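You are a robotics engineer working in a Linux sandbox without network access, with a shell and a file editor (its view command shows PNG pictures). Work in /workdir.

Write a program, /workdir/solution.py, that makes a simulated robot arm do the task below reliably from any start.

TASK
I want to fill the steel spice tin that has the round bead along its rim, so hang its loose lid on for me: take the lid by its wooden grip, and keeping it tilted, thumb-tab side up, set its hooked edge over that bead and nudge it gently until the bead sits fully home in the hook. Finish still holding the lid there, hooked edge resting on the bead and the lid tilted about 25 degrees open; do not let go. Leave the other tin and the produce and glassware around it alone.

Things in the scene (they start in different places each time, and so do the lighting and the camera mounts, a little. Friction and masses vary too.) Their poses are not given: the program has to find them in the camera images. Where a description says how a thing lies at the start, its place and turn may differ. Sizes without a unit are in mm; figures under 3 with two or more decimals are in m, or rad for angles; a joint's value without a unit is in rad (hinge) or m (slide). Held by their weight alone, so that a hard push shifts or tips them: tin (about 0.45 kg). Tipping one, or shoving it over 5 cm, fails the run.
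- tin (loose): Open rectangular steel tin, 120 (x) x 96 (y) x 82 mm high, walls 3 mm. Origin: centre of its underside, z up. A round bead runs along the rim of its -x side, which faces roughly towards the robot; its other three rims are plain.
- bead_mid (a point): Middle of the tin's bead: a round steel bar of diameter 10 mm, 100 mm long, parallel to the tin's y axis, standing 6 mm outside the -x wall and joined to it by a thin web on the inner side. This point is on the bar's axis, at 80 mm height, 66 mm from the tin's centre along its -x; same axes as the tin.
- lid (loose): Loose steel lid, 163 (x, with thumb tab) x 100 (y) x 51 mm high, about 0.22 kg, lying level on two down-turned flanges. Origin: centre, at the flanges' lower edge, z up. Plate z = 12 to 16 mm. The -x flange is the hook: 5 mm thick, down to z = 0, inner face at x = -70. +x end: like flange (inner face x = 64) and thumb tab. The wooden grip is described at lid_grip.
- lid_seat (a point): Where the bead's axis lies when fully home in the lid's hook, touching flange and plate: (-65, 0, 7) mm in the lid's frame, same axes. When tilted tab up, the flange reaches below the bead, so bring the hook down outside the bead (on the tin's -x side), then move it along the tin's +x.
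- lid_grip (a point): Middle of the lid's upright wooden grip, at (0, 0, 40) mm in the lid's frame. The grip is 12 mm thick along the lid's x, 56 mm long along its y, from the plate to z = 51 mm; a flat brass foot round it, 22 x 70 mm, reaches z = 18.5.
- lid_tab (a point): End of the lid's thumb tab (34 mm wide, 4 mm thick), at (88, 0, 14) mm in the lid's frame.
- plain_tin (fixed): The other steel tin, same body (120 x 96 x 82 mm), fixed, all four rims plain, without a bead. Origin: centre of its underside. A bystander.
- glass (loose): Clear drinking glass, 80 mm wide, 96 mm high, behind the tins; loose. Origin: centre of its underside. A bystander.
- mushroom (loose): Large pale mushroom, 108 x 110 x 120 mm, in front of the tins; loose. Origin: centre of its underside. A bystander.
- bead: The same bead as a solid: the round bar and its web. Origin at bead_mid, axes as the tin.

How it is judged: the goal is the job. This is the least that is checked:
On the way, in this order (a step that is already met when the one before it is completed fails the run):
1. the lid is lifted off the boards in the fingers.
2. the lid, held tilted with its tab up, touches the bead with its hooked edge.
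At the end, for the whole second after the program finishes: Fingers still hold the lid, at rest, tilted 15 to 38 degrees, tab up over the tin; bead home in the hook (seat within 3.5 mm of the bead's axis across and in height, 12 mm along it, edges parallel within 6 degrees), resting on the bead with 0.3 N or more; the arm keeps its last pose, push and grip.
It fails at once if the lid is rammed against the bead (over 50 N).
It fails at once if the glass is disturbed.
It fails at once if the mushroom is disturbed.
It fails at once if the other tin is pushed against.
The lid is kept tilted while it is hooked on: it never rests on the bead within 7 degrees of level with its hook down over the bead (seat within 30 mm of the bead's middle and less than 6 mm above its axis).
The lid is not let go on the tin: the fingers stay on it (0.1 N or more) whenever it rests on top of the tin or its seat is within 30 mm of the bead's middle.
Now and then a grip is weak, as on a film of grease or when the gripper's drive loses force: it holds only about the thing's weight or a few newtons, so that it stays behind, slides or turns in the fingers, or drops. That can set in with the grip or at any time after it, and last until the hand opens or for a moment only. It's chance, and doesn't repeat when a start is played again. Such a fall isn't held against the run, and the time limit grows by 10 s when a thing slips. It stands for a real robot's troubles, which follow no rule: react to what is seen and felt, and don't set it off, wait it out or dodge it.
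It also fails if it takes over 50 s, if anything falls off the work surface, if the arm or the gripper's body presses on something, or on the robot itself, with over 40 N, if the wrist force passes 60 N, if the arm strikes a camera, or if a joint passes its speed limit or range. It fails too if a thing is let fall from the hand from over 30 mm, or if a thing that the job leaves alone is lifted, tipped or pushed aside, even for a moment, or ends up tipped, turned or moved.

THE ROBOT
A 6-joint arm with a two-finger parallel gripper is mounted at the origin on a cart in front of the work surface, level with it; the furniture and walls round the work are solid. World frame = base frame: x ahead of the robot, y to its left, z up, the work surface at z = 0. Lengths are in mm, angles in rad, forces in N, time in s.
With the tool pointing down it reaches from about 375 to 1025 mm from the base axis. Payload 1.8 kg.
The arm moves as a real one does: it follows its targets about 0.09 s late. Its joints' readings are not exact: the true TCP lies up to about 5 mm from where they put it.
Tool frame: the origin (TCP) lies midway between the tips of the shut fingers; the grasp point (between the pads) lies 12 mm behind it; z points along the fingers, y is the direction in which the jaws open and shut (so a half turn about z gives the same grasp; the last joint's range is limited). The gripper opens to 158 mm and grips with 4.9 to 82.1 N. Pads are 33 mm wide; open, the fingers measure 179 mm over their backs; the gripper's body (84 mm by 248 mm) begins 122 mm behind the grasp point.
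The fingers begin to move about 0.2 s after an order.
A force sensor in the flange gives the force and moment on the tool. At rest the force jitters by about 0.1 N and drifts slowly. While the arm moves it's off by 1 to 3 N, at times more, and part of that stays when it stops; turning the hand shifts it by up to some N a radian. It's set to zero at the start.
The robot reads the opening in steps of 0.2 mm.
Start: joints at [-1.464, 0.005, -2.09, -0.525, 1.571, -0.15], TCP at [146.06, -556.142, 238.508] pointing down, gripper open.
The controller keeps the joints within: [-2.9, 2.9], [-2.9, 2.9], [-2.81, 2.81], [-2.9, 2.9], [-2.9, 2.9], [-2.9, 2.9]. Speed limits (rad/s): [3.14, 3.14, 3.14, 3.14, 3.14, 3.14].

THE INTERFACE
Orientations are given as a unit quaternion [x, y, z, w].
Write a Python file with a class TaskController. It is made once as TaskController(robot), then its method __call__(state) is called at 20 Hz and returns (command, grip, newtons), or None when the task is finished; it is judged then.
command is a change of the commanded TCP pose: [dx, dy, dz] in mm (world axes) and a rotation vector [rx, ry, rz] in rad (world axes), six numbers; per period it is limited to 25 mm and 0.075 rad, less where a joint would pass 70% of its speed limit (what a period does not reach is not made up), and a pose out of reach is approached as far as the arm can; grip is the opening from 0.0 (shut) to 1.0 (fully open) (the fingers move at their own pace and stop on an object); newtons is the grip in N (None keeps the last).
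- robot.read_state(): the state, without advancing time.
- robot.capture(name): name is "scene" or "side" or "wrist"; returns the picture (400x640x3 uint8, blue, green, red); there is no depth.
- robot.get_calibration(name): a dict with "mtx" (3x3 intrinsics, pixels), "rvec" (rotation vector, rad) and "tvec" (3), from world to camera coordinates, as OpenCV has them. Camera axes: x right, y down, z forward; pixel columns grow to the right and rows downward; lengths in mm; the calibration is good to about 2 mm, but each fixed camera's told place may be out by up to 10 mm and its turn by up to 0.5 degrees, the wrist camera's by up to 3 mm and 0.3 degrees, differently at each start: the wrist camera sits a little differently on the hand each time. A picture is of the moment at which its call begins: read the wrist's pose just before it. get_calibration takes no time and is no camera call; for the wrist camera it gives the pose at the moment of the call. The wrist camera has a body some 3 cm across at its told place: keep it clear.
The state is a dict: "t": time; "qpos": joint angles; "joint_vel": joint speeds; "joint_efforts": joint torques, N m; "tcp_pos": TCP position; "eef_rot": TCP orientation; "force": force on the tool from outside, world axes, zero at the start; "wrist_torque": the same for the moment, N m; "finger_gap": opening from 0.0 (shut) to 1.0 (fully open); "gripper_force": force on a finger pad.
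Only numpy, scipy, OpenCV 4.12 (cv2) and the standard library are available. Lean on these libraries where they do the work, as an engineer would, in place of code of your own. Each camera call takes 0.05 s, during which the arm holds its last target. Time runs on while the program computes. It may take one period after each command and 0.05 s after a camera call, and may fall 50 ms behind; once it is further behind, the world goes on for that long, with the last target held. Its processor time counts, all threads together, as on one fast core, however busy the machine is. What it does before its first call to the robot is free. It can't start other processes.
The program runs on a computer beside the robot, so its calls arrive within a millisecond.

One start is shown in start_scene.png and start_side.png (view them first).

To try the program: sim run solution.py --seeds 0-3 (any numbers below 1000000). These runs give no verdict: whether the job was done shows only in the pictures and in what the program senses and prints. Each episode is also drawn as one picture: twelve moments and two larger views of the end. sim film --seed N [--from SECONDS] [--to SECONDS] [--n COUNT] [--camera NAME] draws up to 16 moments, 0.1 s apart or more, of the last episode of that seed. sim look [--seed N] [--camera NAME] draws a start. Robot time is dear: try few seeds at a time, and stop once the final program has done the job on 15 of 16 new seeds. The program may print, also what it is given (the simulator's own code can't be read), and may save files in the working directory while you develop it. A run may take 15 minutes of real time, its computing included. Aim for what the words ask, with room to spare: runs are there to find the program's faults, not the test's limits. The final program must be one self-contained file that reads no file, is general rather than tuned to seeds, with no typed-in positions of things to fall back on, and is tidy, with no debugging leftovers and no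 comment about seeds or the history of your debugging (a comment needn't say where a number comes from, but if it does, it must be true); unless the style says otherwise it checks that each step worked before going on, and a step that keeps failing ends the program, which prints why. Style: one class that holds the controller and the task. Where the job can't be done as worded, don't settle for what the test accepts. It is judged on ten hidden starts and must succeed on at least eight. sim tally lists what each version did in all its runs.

View /workdir/start_scene.png

View /workdir/start_side.png

```bash
cd /workdir; ls -la; sim --help; sim run --help; sim look --help; sim film --help; nproc; python3 -V
```

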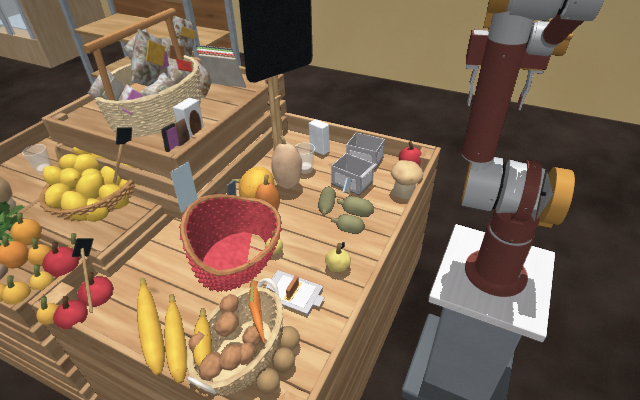

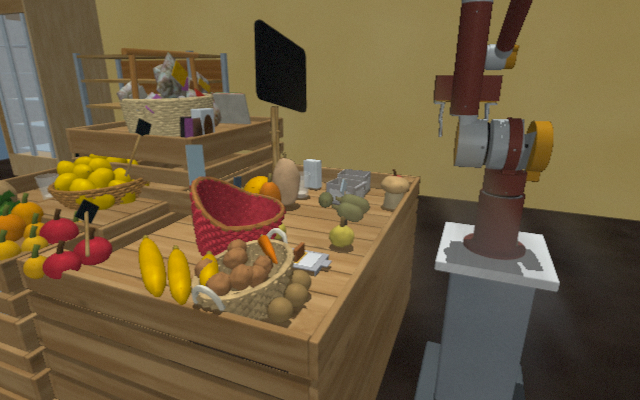

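```text
total 800
drwxr-xr-x  3 agent agent   4096 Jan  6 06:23 .
drwxr-xr-x 23 root  root    4096 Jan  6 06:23 ..
drwxr-xr-x  2 agent agent   4096 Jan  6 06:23 pics
-rw-r--r--  1 agent agent 399729 Jan  1  1970 start_scene.png
-rw-r--r--  1 agent agent 404133 Jan  1  1970 start_side.png
usage: sim [-h] {run,look,film,tally} ...

positional arguments:
  {run,look,film,tally}

options:
  -h, --help            show this help message and exit
usage: sim run [-h] [--seeds SEEDS] [--film] program

positional arguments:
  program

options:
  -h, --help     show this help message and exit
  --seeds SEEDS
  --film
usage: sim look [-h] [--seed SEED] [--camera CAMERA]

options:
  -h, --help       show this help message and exit
  --seed SEED
  --camera CAMERA
usage: sim film [-h] [--seed SEED] [--from START] [--to STOP] [--n N]
                [--camera CAMERA]

options:
  -h, --help       show this help message and exit
  --seed SEED
  --from START
  --to STOP
  --n N
  --camera CAMERA
4
Python 3.13.15
```

```bash
cd /workdir; for s in 0 1 2 3; do sim look --seed $s; done; sim look --seed 0 --camera wrist; ls pics; sim tally
```

```text
picture: /workdir/pics/look_1.png
picture: /workdir/pics/look_2.png
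picture: /workdir/pics/look_3.png
picture: /workdir/pics/look_4.png
picture: /workdir/pics/look_5.png
look_1.png
look_2.png
look_3.png
look_4.png
look_5.png
no runs yet
```

```bash
cd /workdir; python3 -c "
import cv2,numpy as np
im=[cv2.imread(f'pics/look_{i}.png') for i in range(1,6)]
print([i.shape for i in im])
cv2.imwrite('m.png',np.vstack([np.hstack(im[:2]),np.hstack(im[2:4])]))"
```

View /workdir/m.png

View /workdir/pics/look_5.png

```text
[(400, 640, 3), (400, 640, 3), (400, 640, 3), (400, 640, 3), (400, 640, 3)]
```

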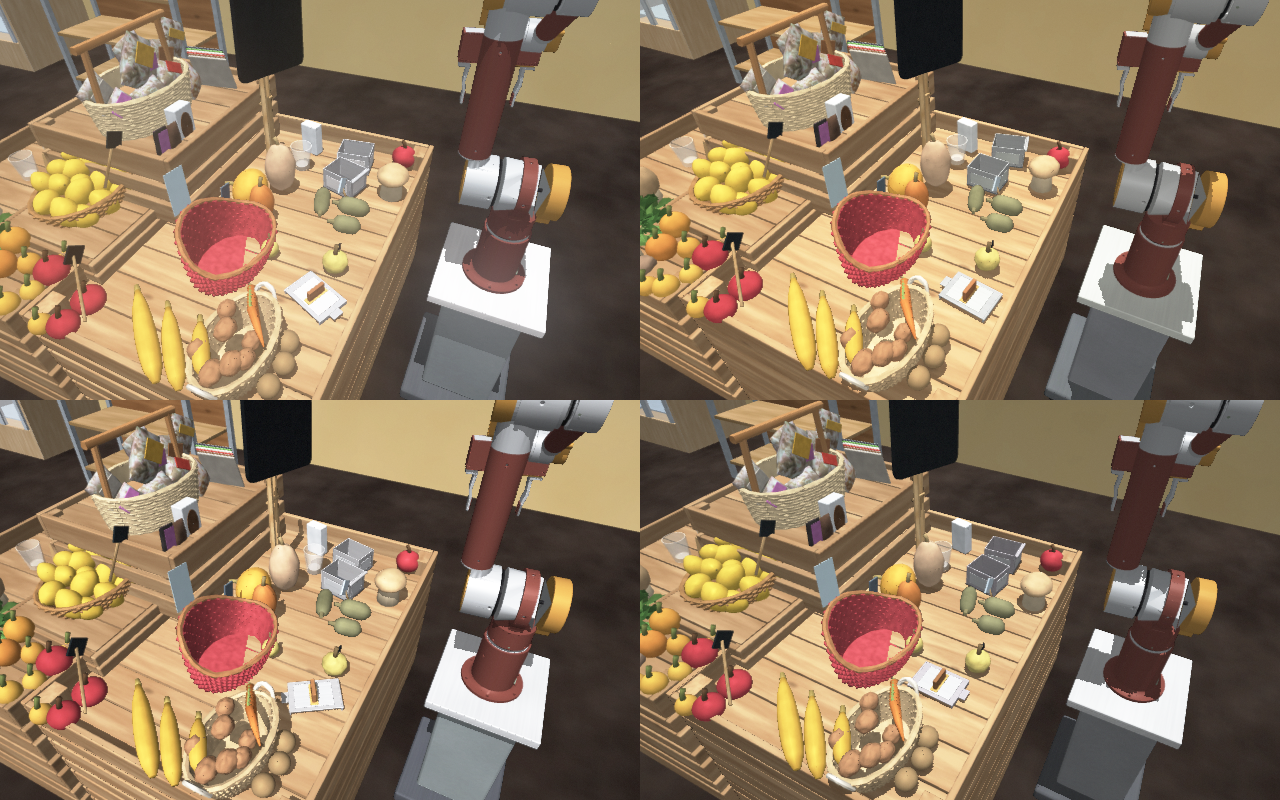

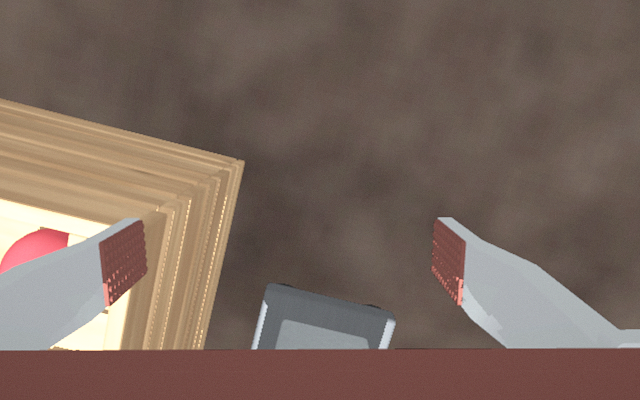

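```bash
cd /workdir; mkdir -p d; cat > p0.py <<'E'
import numpy as np, cv2, pickle
from scipy.spatial.transform import Rotation as R
np.set_printoptions(precision=3,suppress=True)
class TaskController:
    def __init__(s,robot):
        s.r=robot
        st=robot.read_state(); print(st)
        print(R.from_quat(st['eef_rot']).as_matrix())
        for n in ['scene','side','wrist']:
            c=robot.get_calibration(n); print(n,c)
            Rm=cv2.Rodrigues(np.array(c['rvec'],float))[0]; p=-Rm.T@np.ravel(c['tvec']); print(p,Rm.T)
            if n=='wrist':
                Rt=R.from_quat(st['eef_rot']).as_matrix()
                print(Rt.T@(p-st['tcp_pos']),Rt.T@Rm.T)
            pickle.dump((robot.capture(n),c),open(f'd/p0_{n}.pkl','wb'))
    def __call__(s,st): return None
E
sim run p0.py --seeds 0
```

```text
seed 0: ran (1.45 s)
  peaks (forces smoothed over 0.04 s; joint_speed as a share of its limit): {'wrist_N': 0.26, 'joint_speed': 0.0}
  printed:
    {'t': 0.0, 'qpos': array([-1.464,  0.011, -2.091, -0.518,  1.571, -0.151]), 'joint_vel': array([-0.003, -0.   ,  0.001,  0.   , -0.007,  0.   ]), 'joint_efforts': array([  0.012, -24.936,  30.714,  -5.474,   0.004,   0.006]), 'tcp_pos': array([ 145.852, -553.644,  234.202]), 'eef_rot': array([ 0.792, -0.611, -0.004, -0.004]), 'force': array([0., 0., 0.]), 'wrist_torque': array([-0.   , -0.001,  0.001]), 'gripper_force': 0.0, 'finger_gap': 0.999949328604003}
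    [[ 0.254 -0.967 -0.001]
     [-0.967 -0.254  0.012]
     [-0.012 -0.002 -1.   ]]
    scene {'mtx': array([[432.107,   0.   , 320.396],
           [  0.   , 432.107, 202.588],
           [  0.   ,   0.   ,   1.   ]]), 'rvec': array([ 0.547, -2.644,  1.198]), 'tvec': array([ 485.247,  188.602, 1249.429])}
    [ 96.347 937.965 971.106] [[-0.914 -0.253  0.316]
     [-0.405  0.606 -0.685]
     [-0.018 -0.754 -0.656]]
    side {'mtx': array([[383.302,   0.   , 317.986],
           [  0.   , 383.302, 201.714],
           [  0.   ,   0.   ,   1.   ]]), 'rvec': array([ 0.452, -2.332,  1.671]), 'tvec': array([ 509.09 ,  126.404, 1157.084])}
    [  61.654 1168.219  495.437] [[-0.924 -0.111  0.365]
     [-0.382  0.3   -0.874]
     [-0.012 -0.948 -0.319]]
    wrist {'mtx': array([[425.672,   0.   , 317.014],
           [  0.   , 425.672, 202.887],
           [  0.   ,   0.   ,   1.   ]]), 'rvec': array([-0.398,  3.075,  0.324]), 'tvec': array([-15.716, 532.236, 584.967])}
    [ 146.834 -625.661  461.19 ] [[-0.967 -0.249 -0.05 ]
     [-0.254  0.946  0.202]
     [-0.003  0.208 -0.978]]
    [  67.23    16.927 -227.826] [[ 0.    -0.98  -0.197]
     [ 1.     0.    -0.001]
     [ 0.001 -0.197  0.98 ]]
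1 run
```

```bash
cd /workdir; cat > u.py <<'E'
import numpy as np, cv2, pickle
np.set_printoptions(precision=2,suppress=True)
def bp(c,uv,z):
    Rm=cv2.Rodrigues(np.array(c['rvec'],float))[0]; p=-Rm.T@np.ravel(c['tvec'])
    d=Rm.T@np.linalg.solve(c['mtx'],[uv[0],uv[1],1]); return p+d*(z-p[2])/d[2]
def pr(c,P):
    return cv2.projectPoints(np.array(P,float).reshape(-1,3),np.array(c['rvec'],float),np.array(c['tvec'],float),c['mtx'],None)[0].reshape(-1,2)
E
python3 -c "
from u import *
im,c=pickle.load(open('d/p0_scene.pkl','rb'))
for n,uv,z in [('lid',(316,295),20),('tin',(346,168),82),('tin2',(356,148),82),('mush',(393,172),110),('glass',(301,148),96),('sign',(270,135),200),('pear',(335,258),50),('corner',(432,146),0),('basket',(265,285),120),('red',(272,225),150),('squash',(280,148),180)]: print(n,bp(c,uv,z))
im2,c2=pickle.load(open('d/p0_side.pkl','rb'))
def tri(a,b):
    P=[k['mtx']@np.c_[cv2.Rodrigues(k['rvec'])[0],k['tvec']] for k in (c,c2)]
    X=cv2.triangulatePoints(P[0],P[1],np.array(a,float),np.array(b,float)); return (X[:3]/X[3]).ravel()
cv2.imwrite('m.png',np.vstack([cv2.resize(im[0:400,140:460],None,fx=3,fy=3,interpolation=cv2.INTER_CUBIC)]))
cv2.imwrite('m2.png',im2)
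"
```

View /workdir/m.png

View /workdir/m2.png

```text
lid [412.1  296.43  20.  ]
tin [ 516.71 -190.19   82.  ]
tin2 [ 527.55 -318.48   82.  ]
mush [ 352.8  -193.05  110.  ]
glass [ 704.32 -223.38   96.  ]
sign [ 761.33 -115.64  200.  ]
pear [405.37 178.94  50.  ]
corner [ 291.81 -562.79    0.  ]
basket [507.22 385.75 120.  ]
red [576.5  217.59 150.  ]
squash [709.68 -85.75 180.  ]
```

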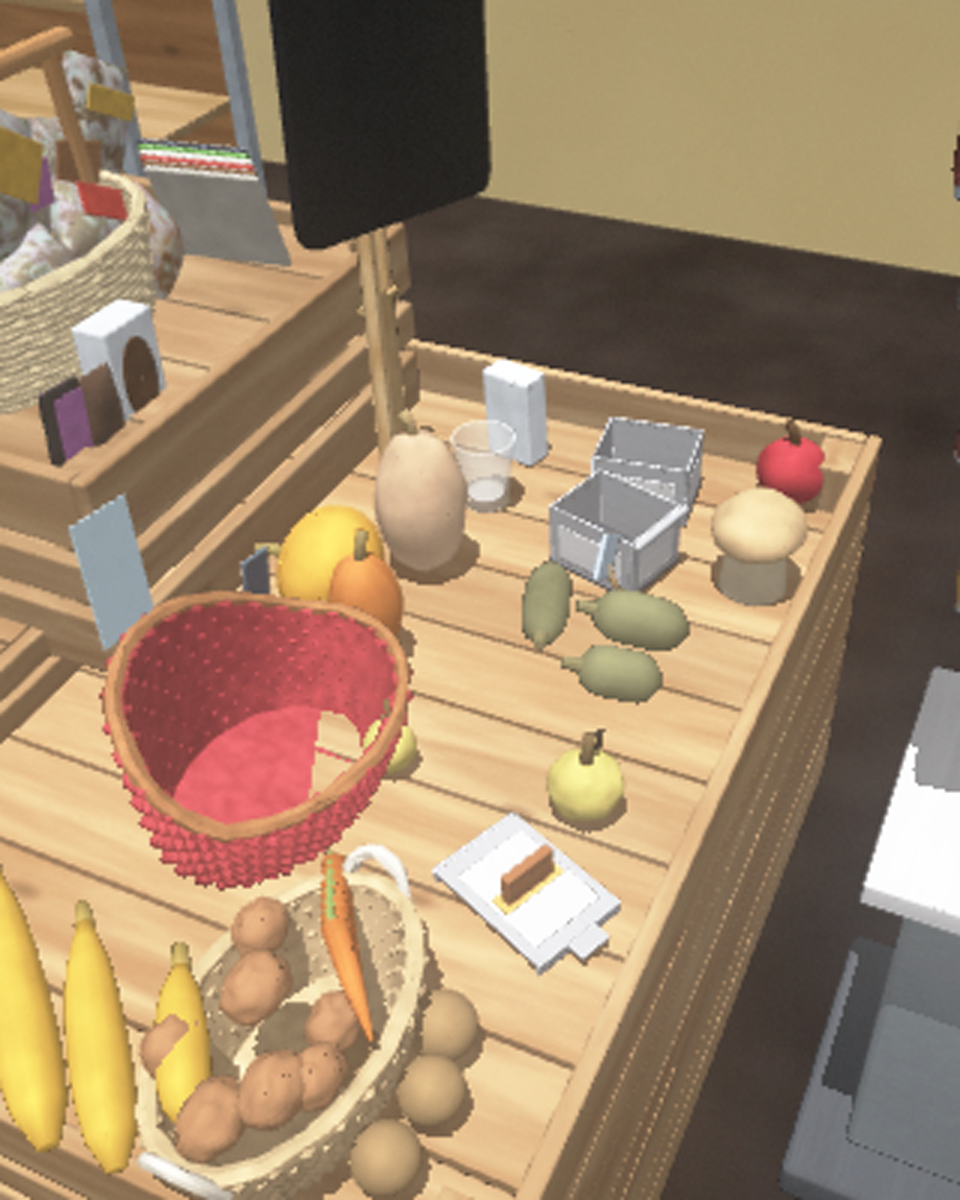

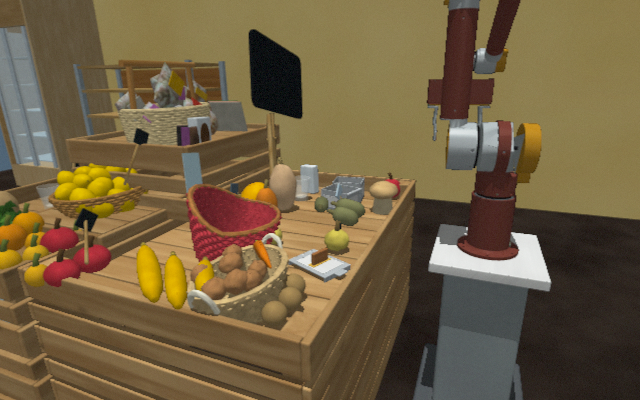

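```bash
cd /workdir; for s in $(seq 4 19); do sim look --seed $s >/dev/null; done; python3 -c "
import cv2,numpy as np
im=[cv2.imread(f'pics/look_{i}.png') for i in range(6,22)]
im=[cv2.resize(i[110:340,260:450],None,fx=2,fy=2,interpolation=cv2.INTER_CUBIC) for i in im]
cv2.imwrite('m.png',np.vstack([np.hstack(im[k:k+4]) for k in (0,4)]))
cv2.imwrite('m2.png',np.vstack([np.hstack(im[k:k+4]) for k in (8,12)]))"
```

View /workdir/m.png

View /workdir/m2.png

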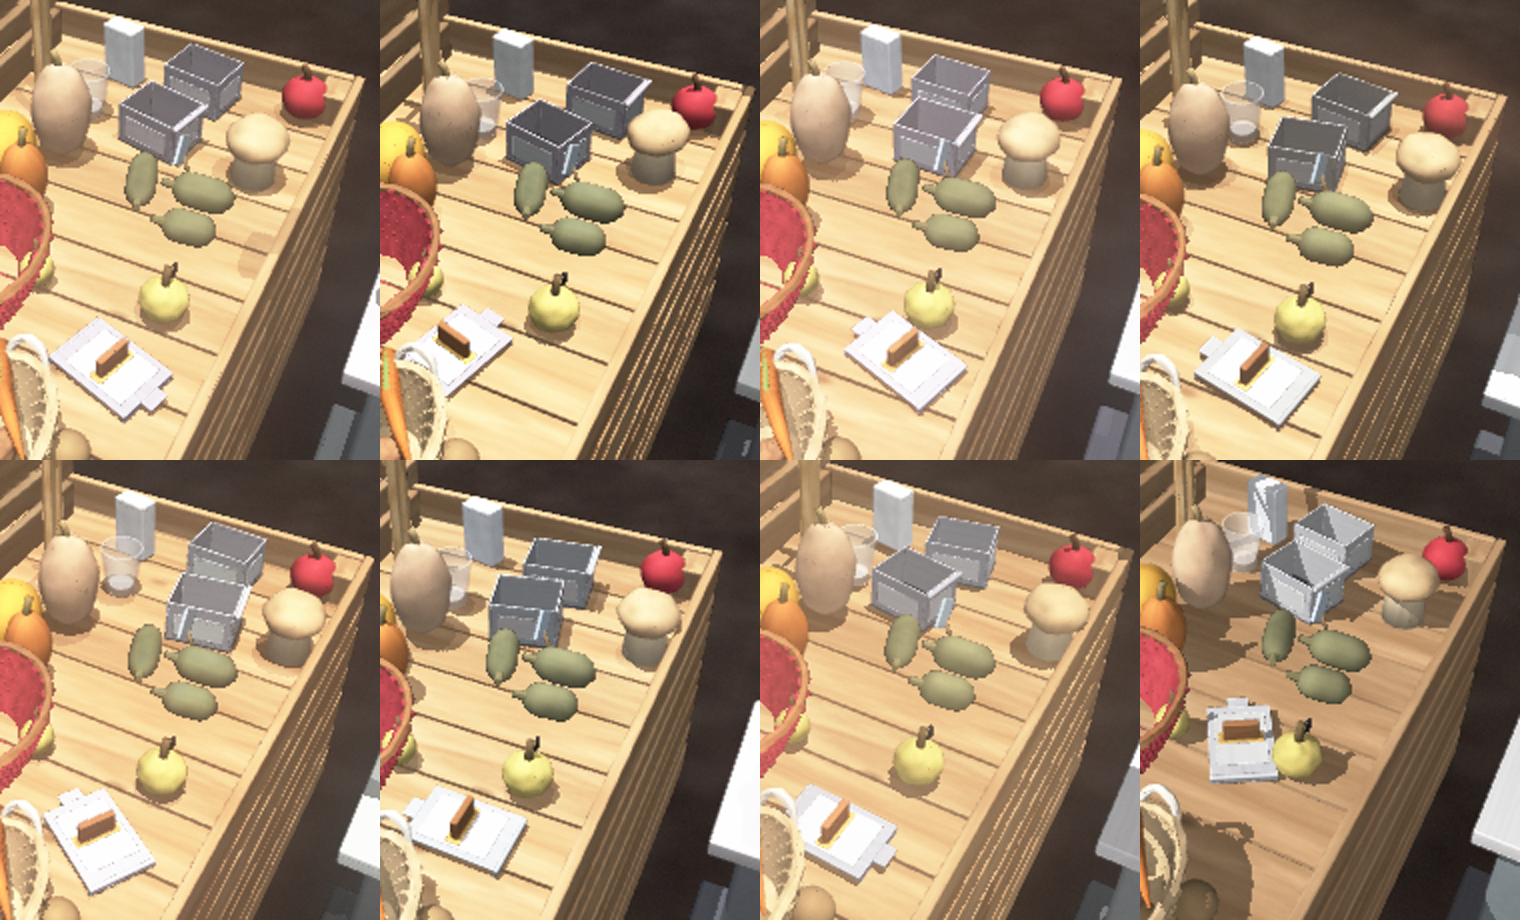

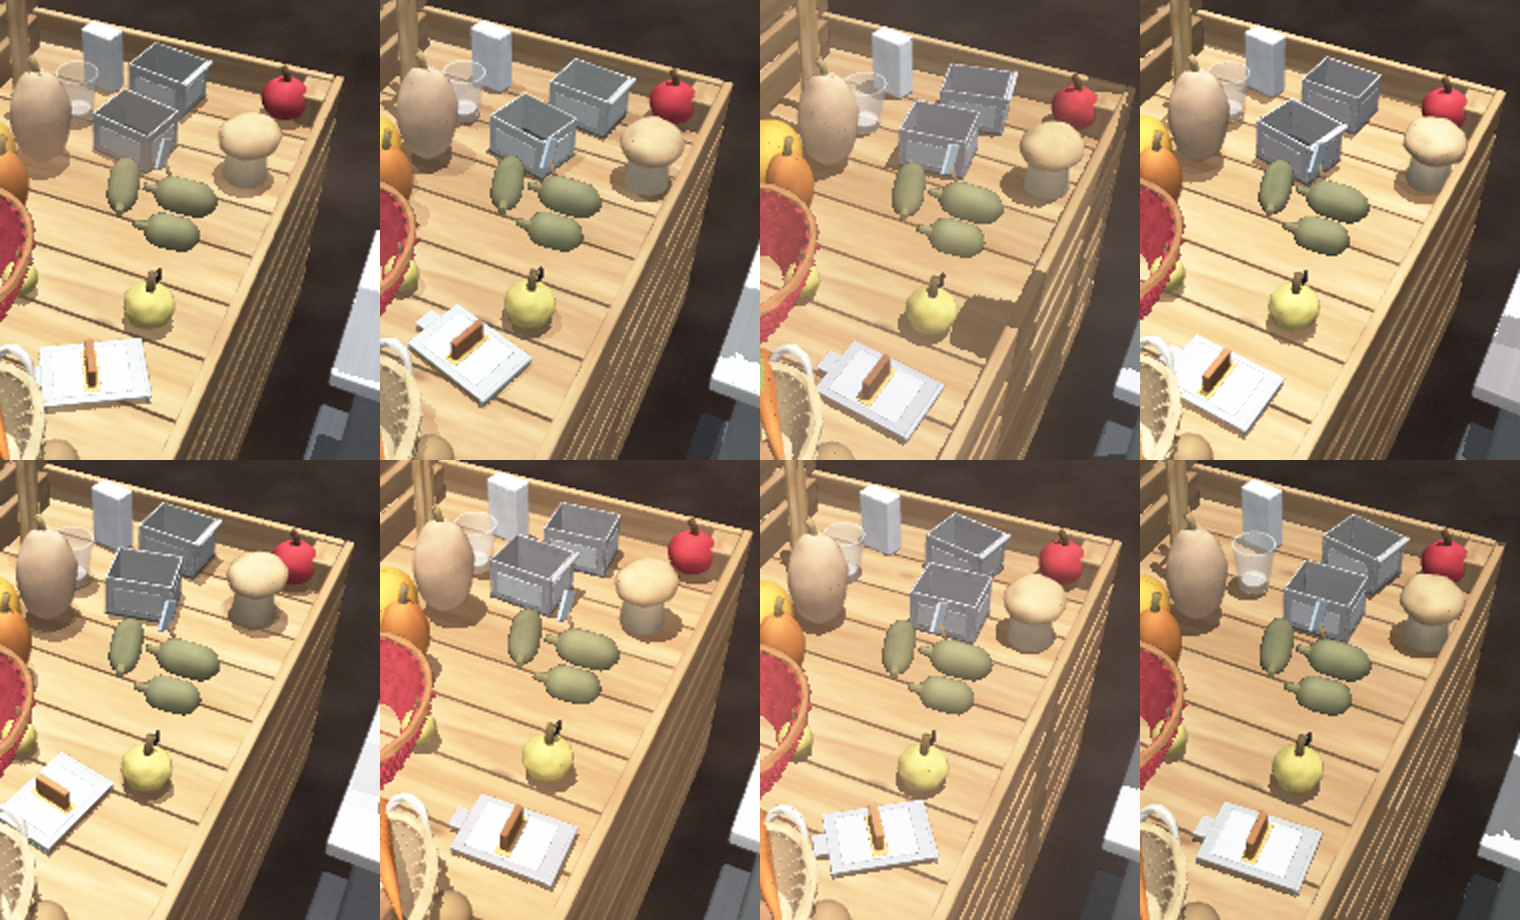

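```bash
cd /workdir; cat > p1.py <<'E'
import numpy as np, cv2, pickle, time
from scipy.spatial.transform import Rotation as R
np.set_printoptions(precision=3,suppress=True)
def down(yaw): return R.from_euler('z',yaw)*R.from_euler('x',np.pi)
class TaskController:
    def __init__(s,robot):
        s.r=robot; s.st=robot.read_state(); s.p=np.array(s.st['tcp_pos']); s.R=R.from_quat(s.st['eef_rot']); s.g=s.run(); s.log=[]; s.shots=[]; s.grip=1.
    def __call__(s,st):
        s.st=st; s.log.append((st,s.p.copy(),s.R.as_quat()))
        c=next(s.g,None)
        if c is None:
            pickle.dump((s.shots,s.log),open('d/p1_%d.pkl'%(time.time()%100000),'wb')); return None
        return c,s.grip,40
    def move(s,p,Rt,v=300,w=1.0):
        p0=s.p.copy();R0=s.R; rv=(Rt*R0.inv()).as_rotvec()
        n=int(max(np.linalg.norm(p-p0)/v,np.linalg.norm(rv)/w,.3)*1.5*20)+1
        for i in range(1,n+1):
            a=i/n;a=a*a*(3-2*a)
            pn=p0+a*(p-p0);Rn=R.from_rotvec(a*rv)*R0
            c=np.r_[pn-s.p,(Rn*s.R.inv()).as_rotvec()]; s.p=pn;s.R=Rn
            yield c
        for i in range(8): yield np.zeros(6)
        print(s.st['t'],s.p,s.st['tcp_pos'],s.st['qpos'],s.st['force'])
    def shot(s,n):
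        st=s.r.read_state(); c=s.r.get_calibration(n); s.shots.append((n,s.r.capture(n),c,st))
    def run(s):
        s.shot('scene'); s.shot('side')
        yield from s.move(np.array([380,-380,280.]),down(-.8))
        yield from s.move(np.array([480,-250,260.]),down(-.5)); s.shot('wrist')
        yield from s.move(np.array([480,-250,170.]),down(-.5)); s.shot('wrist')
        yield from s.move(np.array([480,0,260.]),down(0)); s.shot('wrist')
        yield from s.move(np.array([420,240,240.]),down(.5)); s.shot('wrist')
        yield from s.move(np.array([420,240,130.]),down(.5)); s.shot('wrist'); s.shot('side'); s.shot('scene')
E
sim run p1.py --seeds 5,11; ls d pics
```

```text
seed 5: ran (10.15 s)
  peaks (forces smoothed over 0.04 s; joint_speed as a share of its limit): {'wrist_N': 4.04, 'joint_speed': 0.31}
  printed:
    2.0 [ 380. -380.  280.] [ 380.246 -382.167  284.642] [-0.949 -0.137 -2.106 -0.411  1.571 -0.149] [-1.075 -0.793 -0.426]
    3.25 [ 480. -250.  260.] [ 480.66  -252.296  264.856] [-0.643 -0.106 -2.131 -0.466  1.571 -0.144] [-1.189 -1.165 -0.304]
    4.2 [ 480. -250.  170.] [ 480.855 -252.731  174.094] [-0.643  0.032 -2.259 -0.732  1.571 -0.144] [-1.086 -2.187  1.289]
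    6.0 [480.   0. 260.] [479.969  -2.394 264.978] [-0.186 -0.265 -2.256 -0.434  1.571 -0.186] [-1.327 -2.724  0.016]
    7.7 [420. 240. 240.] [419.677 237.617 244.176] [ 0.335 -0.231 -2.285 -0.494  1.571 -0.165] [-1.213 -3.915 -0.529]
    8.7 [420. 240. 130.] [421.326 238.023 134.229] [ 0.335 -0.012 -2.437 -0.866  1.571 -0.165] [-0.031 -3.746  0.238]
seed 11: ran (10.15 s)
  peaks (forces smoothed over 0.04 s; joint_speed as a share of its limit): {'wrist_N': 4.04, 'joint_speed': 0.31}
  printed:
    2.0 [ 380. -380.  280.] [ 380.241 -382.167  284.641] [-0.949 -0.137 -2.106 -0.411  1.571 -0.149] [ 0.431 -0.25   0.25 ]
    3.25 [ 480. -250.  260.] [ 480.655 -252.295  264.852] [-0.643 -0.106 -2.131 -0.466  1.571 -0.144] [ 0.627  0.022 -0.283]
    4.2 [ 480. -250.  170.] [ 480.854 -252.731  174.097] [-0.643  0.032 -2.259 -0.732  1.571 -0.144] [ 1.282 -0.388  1.162]
    6.0 [480.   0. 260.] [479.97   -2.394 264.983] [-0.186 -0.265 -2.256 -0.434  1.571 -0.186] [1.632 0.1   0.438]
    7.7 [420. 240. 240.] [419.676 237.613 244.178] [ 0.335 -0.231 -2.285 -0.494  1.571 -0.165] [1.596 0.676 0.37 ]
    8.7 [420. 240. 130.] [421.329 238.02  134.237] [ 0.335 -0.013 -2.437 -0.866  1.571 -0.165] [1.798 1.338 0.251]
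seed 5 drawn, picture: /workdir/pics/film_3_5.png
seed 11 drawn, picture: /workdir/pics/film_3_11.png
2 run
d:
p0_scene.pkl
p0_side.pkl
p0_wrist.pkl
p1_16929.pkl
p1_16931.pkl

pics:
film_3_11.png
film_3_5.png
look_1.png
look_10.png
look_11.png
look_12.png
look_13.png
look_14.png
look_15.png
look_16.png
look_17.png
look_18.png
look_19.png
look_2.png
look_20.png
look_21.png
look_3.png
look_4.png
look_5.png
look_6.png
look_7.png
look_8.png
look_9.png
```

```bash
cd /workdir; python3 -c "
from u import *
import glob
for k,f in enumerate(sorted(glob.glob('d/p1_*'))):
    sh,log=pickle.load(open(f,'rb'))
    im=[s[1] for s in sh[2:8]]
    cv2.imwrite(f'm{k}.png',np.vstack([np.hstack(im[i:i+2]) for i in (0,2,4)]))
for st,p,q in log[:60:2]: print(round(st['t'],2),p,st['tcp_pos']-p,st['force'],st['wrist_torque'])
"
```

View /workdir/m0.png

View /workdir/m1.png

```text
0.0 [ 145.86 -553.64  234.2 ] [0. 0. 0.] [0. 0. 0.] [ 0.01 -0.01 -0.01]
0.2 [ 148.84 -551.43  234.78] [-3.1  -2.3  -0.53] [-0.14 -0.18  0.64] [-0.01  0.03 -0.02]
0.3 [ 157.23 -545.2   236.42] [-9.4  -7.51 -0.93] [-1.61 -0.84 -1.  ] [-0.03  0.19 -0.02]
0.4 [ 170.21 -535.58  238.96] [-12.2  -13.8    3.08] [-0.25 -1.75  1.84] [-0.08  0.12 -0.  ]
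0.5 [ 186.93 -523.18  242.23] [-14.43 -15.62   3.08] [-0.88 -0.83 -1.46] [-0.03  0.08 -0.01]
0.6 [ 206.56 -508.62  246.07] [-16.32 -16.16   2.15] [-0.06  0.3  -0.23] [-0.    0.07 -0.  ]
0.7 [ 228.27 -492.52  250.32] [-17.7  -17.56   2.35] [ 0.29 -2.11 -1.19] [ 0.01  0.04 -0.01]
0.8 [ 251.24 -475.49  254.81] [-18.56 -18.23   2.33] [ 0.12 -1.32  0.03] [ 0.01  0.03 -0.01]
0.9 [ 274.62 -458.15  259.39] [-18.71 -18.37   2.41] [ 1.16 -1.29 -0.17] [ 0.04  0.03 -0.01]
1.0 [ 297.58 -441.12  263.88] [-18.18 -18.03   2.63] [-0.2  -0.62  1.2 ] [ 0.05  0.   -0.01]
1.1 [ 319.3  -425.02  268.13] [-17.38 -16.23   1.74] [-1.3   0.85  0.79] [ 0.04 -0.01  0.02]
1.2 [ 338.93 -410.46  271.97] [-16.62 -12.66  -0.82] [ 1.26  0.61 -0.62] [0.09 0.   0.02]
1.3 [ 355.65 -398.06  275.24] [-14.19 -10.8   -0.42] [0.37 0.61 0.84] [ 0.08 -0.02  0.01]
1.4 [ 368.62 -388.44  277.77] [-10.86  -8.59   0.5 ] [ 1.72 -1.13 -0.4 ] [ 0.08 -0.06  0.02]
1.5 [ 377.02 -382.21  279.42] [-7.03 -5.51  1.74] [2.24 0.3  0.14] [ 0.12 -0.05 -0.  ]
1.6 [ 380. -380.  280.] [-2.11 -2.93  4.43] [0.26 0.34 0.96] [ 0.1  -0.07 -0.  ]
1.7 [ 380. -380.  280.] [ 0.27 -1.96  5.93] [ 0.47 -0.37  0.33] [ 0.07 -0.02  0.01]
1.8 [ 380. -380.  280.] [ 0.14 -2.07  5.7 ] [ 0.3  -0.43  0.43] [ 0.04  0.02 -0.01]
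1.9 [ 380. -380.  280.] [ 0.06 -2.18  5.04] [-0.14 -0.09  0.04] [0.02 0.04 0.  ]
2.0 [ 380. -380.  280.] [ 0.24 -2.17  4.64] [ 0.43 -0.25  0.25] [ 0.05  0.   -0.01]
2.1 [ 383.83 -375.03  279.23] [-3.58 -7.19  5.19] [-0.22 -0.63  0.94] [-0.04  0.11 -0.01]
2.2 [ 394.  -361.8  277.2] [ -8.49 -15.15   7.26] [-0.27 -1.83 -0.73] [-0.08  0.14 -0.01]
2.3 [ 408.58 -342.85  274.28] [-11.93 -19.66   7.78] [-0.27 -3.03  1.75] [-0.08  0.07 -0.02]
2.4 [ 425.59 -320.73  270.88] [-14.54 -21.07   6.49] [ 0.36 -2.04 -0.45] [-0.02  0.1  -0.01]
2.5 [ 443.1  -297.97  267.38] [-14.27 -21.67   8.48] [ 0.15 -0.83  1.45] [0.02 0.05 0.01]
2.6 [ 459.14 -277.12  264.17] [-12.62 -19.9    9.04] [0.26 0.34 1.23] [ 0.07 -0.01  0.  ]
2.7 [ 471.76 -260.72  261.65] [ -9.81 -15.61   8.11] [1.79 0.6  0.7 ] [ 0.12 -0.05 -0.01]
2.8 [ 479.  -251.3  260.2] [-5.62 -9.1   6.44] [ 3.69 -0.55  0.85] [ 0.17 -0.09  0.01]
2.9 [ 480. -250.  260.] [-0.68 -2.18  4.59] [2.02 1.58 0.59] [ 0.19 -0.09  0.  ]
3.0 [ 480. -250.  260.] [ 0.53 -2.43  5.18] [1.05 0.13 0.74] [0.01 0.01 0.  ]
```

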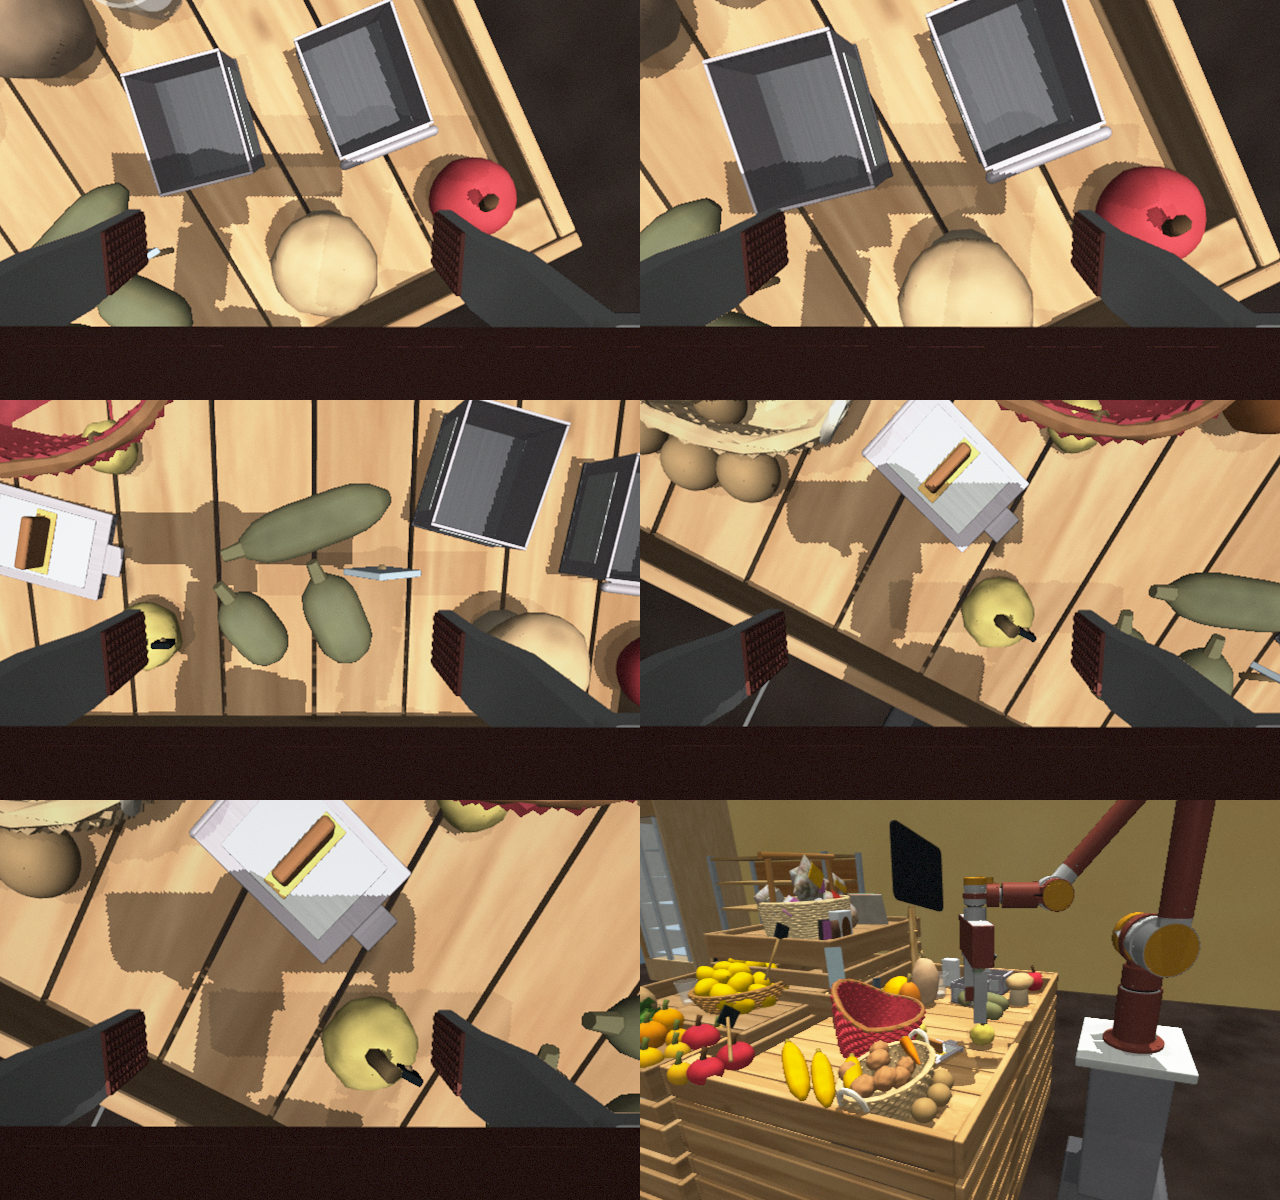

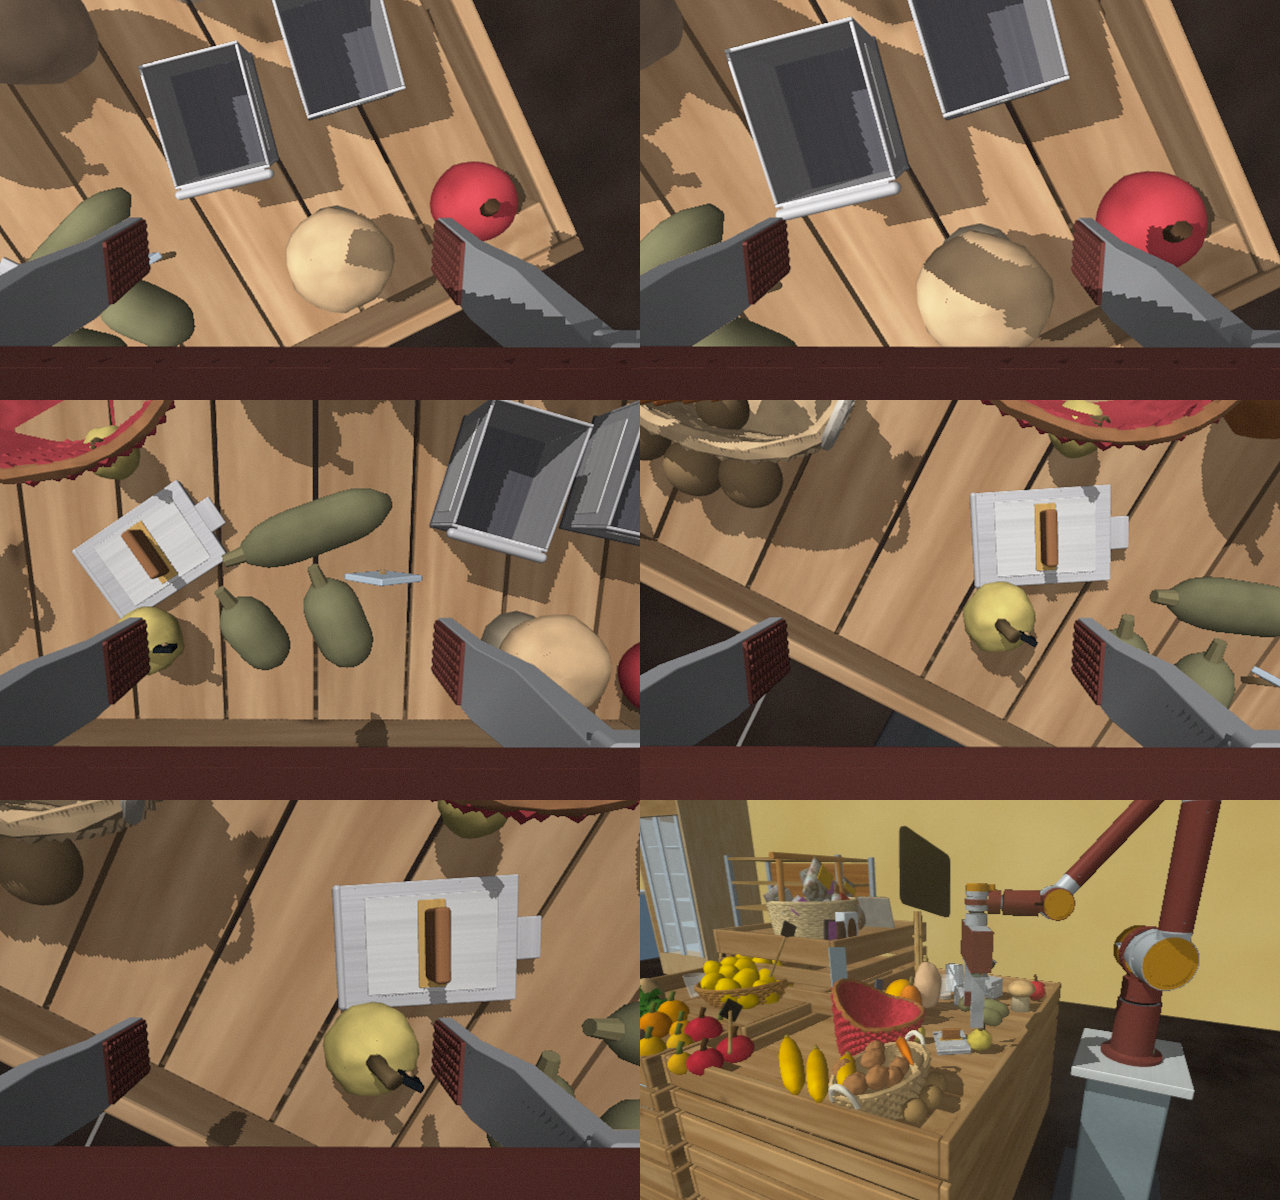

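```bash
cd /workdir; python3 -c "
from u import *
import glob
A,B=[pickle.load(open(f,'rb'))[0] for f in sorted(glob.glob('d/p1_*'))]
z=lambda im,x,y:cv2.resize(im[y:y+200,x:x+240],None,fx=3,fy=3,interpolation=cv2.INTER_NEAREST)
cv2.imwrite('m.png',np.vstack([np.hstack([z(A[3][1],270,0),z(B[3][1],60,25)]),np.hstack([z(A[6][1],180,0),z(B[6][1],320,50)])]))
for S in A,B:
  c=S[2][2]; st=S[2][3]
  from scipy.spatial.transform import Rotation as R
  Rm=cv2.Rodrigues(c['rvec'])[0];p=-Rm.T@c['tvec'];Rt=R.from_quat(st['eef_rot']).as_matrix();print(c['mtx'],Rt.T@(p-st['tcp_pos']),Rt.T@Rm.T)
def tri(c,a,c2,b):
    P=[k['mtx']@np.c_[cv2.Rodrigues(k['rvec'])[0],k['tvec']] for k in (c,c2)]
    X=cv2.triangulatePoints(P[0],P[1],np.array(a,float),np.array(b,float)); return (X[:3]/X[3]).ravel()
c=pickle.load(open('d/p0_scene.pkl','rb'))[1];c2=pickle.load(open('d/p0_side.pkl','rb'))[1]
print('sign',tri(c,(240,82),c2,(252,108)),tri(c,(303,62),c2,(302,118)))
print('red',tri(c,(276,225),c2,(281,213)),tri(c,(213,277),c2,(230,232)),tri(c,(180,208),c2,(192,186)))
print('handle',tri(c,(265,283),c2,(275,234)))
print('pear',tri(B[4][2],(170,247),B[6][2],(415,281)),tri(B[5][2],(360,216),B[6][2],(371,249)))
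print('small sign',tri(B[2][2],(160,256),B[4][2],(385,178)))
print('rim', bp(B[5][2],(470,42),130),bp(B[4][2],(110,62),130))
"
```

View /workdir/m.png

```text
[[425.67   0.   317.01]
 [  0.   425.67 202.89]
 [  0.     0.     1.  ]] [  67.2    16.88 -227.82] [[ 0.   -0.98 -0.2 ]
 [ 1.    0.   -0.  ]
 [ 0.   -0.2   0.98]]
[[425.67   0.   317.01]
 [  0.   425.67 202.89]
 [  0.     0.     1.  ]] [  67.2    16.88 -227.82] [[ 0.   -0.98 -0.2 ]
 [ 1.    0.   -0.  ]
 [ 0.   -0.2   0.98]]
sign [ 858.3  -118.21  370.25] [ 821.31 -489.77  294.32]
red [617.   140.72  66.69] [644.53 401.89 102.35] [839.63 279.58 172.85]
handle [519.21 367.29 100.4 ]
pear [418.04 134.79  63.13] [421.1  169.18  39.23]
small sign [488.7  -88.15  65.83]
rim [593.57 180.28 130.  ] [593.31 150.16 130.  ]
```

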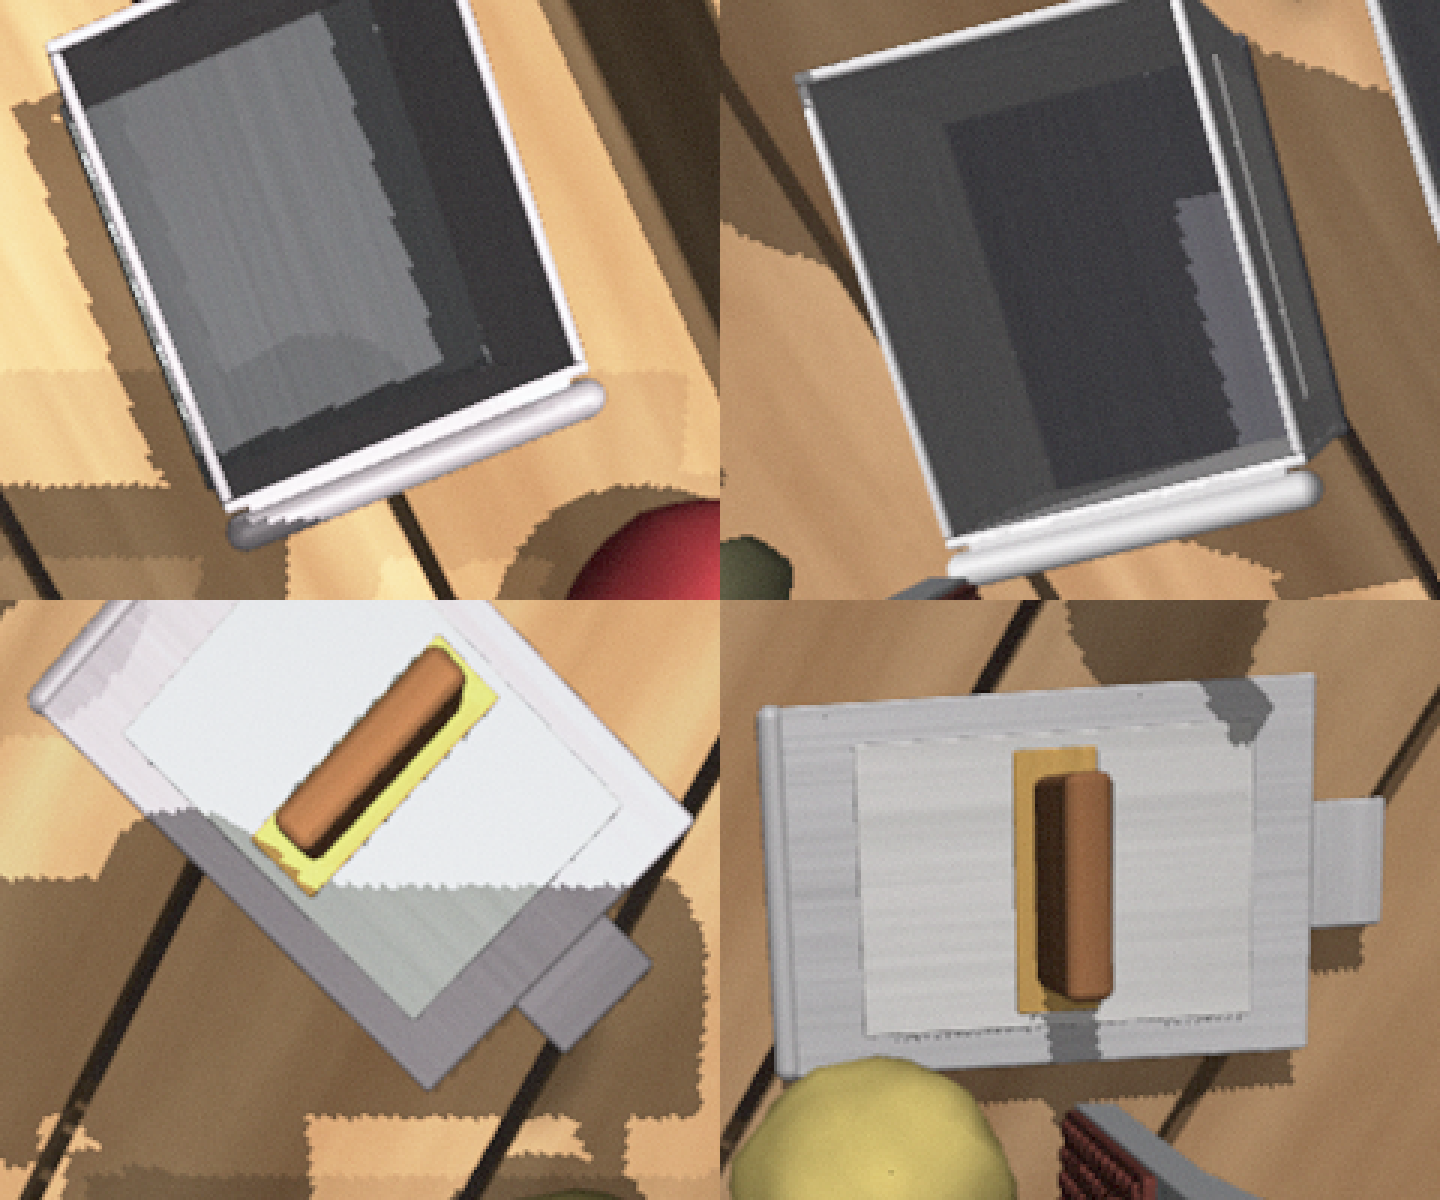

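```bash
cd /workdir; cat > vis.py <<'E'
import cv2, numpy as np
from scipy.ndimage import map_coordinates
from scipy.optimize import least_squares
from scipy.spatial.transform import Rotation
cv2.setNumThreads(1)
def pose(position=(0,0,0), rotvec=(0,0,0)):
    m=np.eye(4); m[:3,:3]=cv2.Rodrigues(np.array(rotvec,float))[0]; m[:3,3]=position; return m
def apply(m,p): return np.asarray(p,float)@m[:3,:3].T+m[:3,3]
def project(view,m,p):
    q=apply(view['from_world']@m,p)@view['mtx'].T
    return q[...,:2]/q[...,2:]
def mkview(img,c):
    b,g,r=cv2.split(img.astype(np.float32))
    return dict(img=img,mtx=np.array(c['mtx']),from_world=pose(c['tvec'],c['rvec']),shine=cv2.GaussianBlur(2*b-r,(0,0),.7),
      steel=np.clip(((b+5)/(np.maximum(r,g)+5)-.68)/.2,0,1),clear=np.ones(b.shape,np.uint8))
def top(view,key,m,half,res):
    n=(2*np.array(half)/res).astype(int)+1
    G=np.array([[res,0,-half[0]],[0,res,-half[1]],[0,0,1.]])
    H=view['mtx']@(view['from_world']@m)[:3,[0,1,3]]@G
    return cv2.warpPerspective(view[key],H,tuple(n),flags=cv2.INTER_LINEAR|cv2.WARP_INVERSE_MAP)
E
python3 -c "
from vis import *
import glob,pickle
A,B=[pickle.load(open(f,'rb'))[0] for f in sorted(glob.glob('d/p1_*'))]
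o=[]
for s in A[2],A[5],B[4]:
    v=mkview(s[1],s[2]); o.append(np.hstack([np.clip(v['shine'],0,255),v['steel']*255]))
cv2.imwrite('m.png',np.vstack(o))
from u import bp
c=B[6][2]
for n,uv in dict(a=(320+762/3,50+105/3),b=(320+593/3,50+74/3),c=(320+586/3,50+445/3),tab1=(320+664/3,50+196/3),tab2=(320+660/3,50+322/3)).items(): pass
"
```

View /workdir/m.png

```text
[ WARN:0@1.260] global loadsave.cpp:1063 imwrite_ Unsupported depth image for selected encoder is fallbacked to CV_8U.
```

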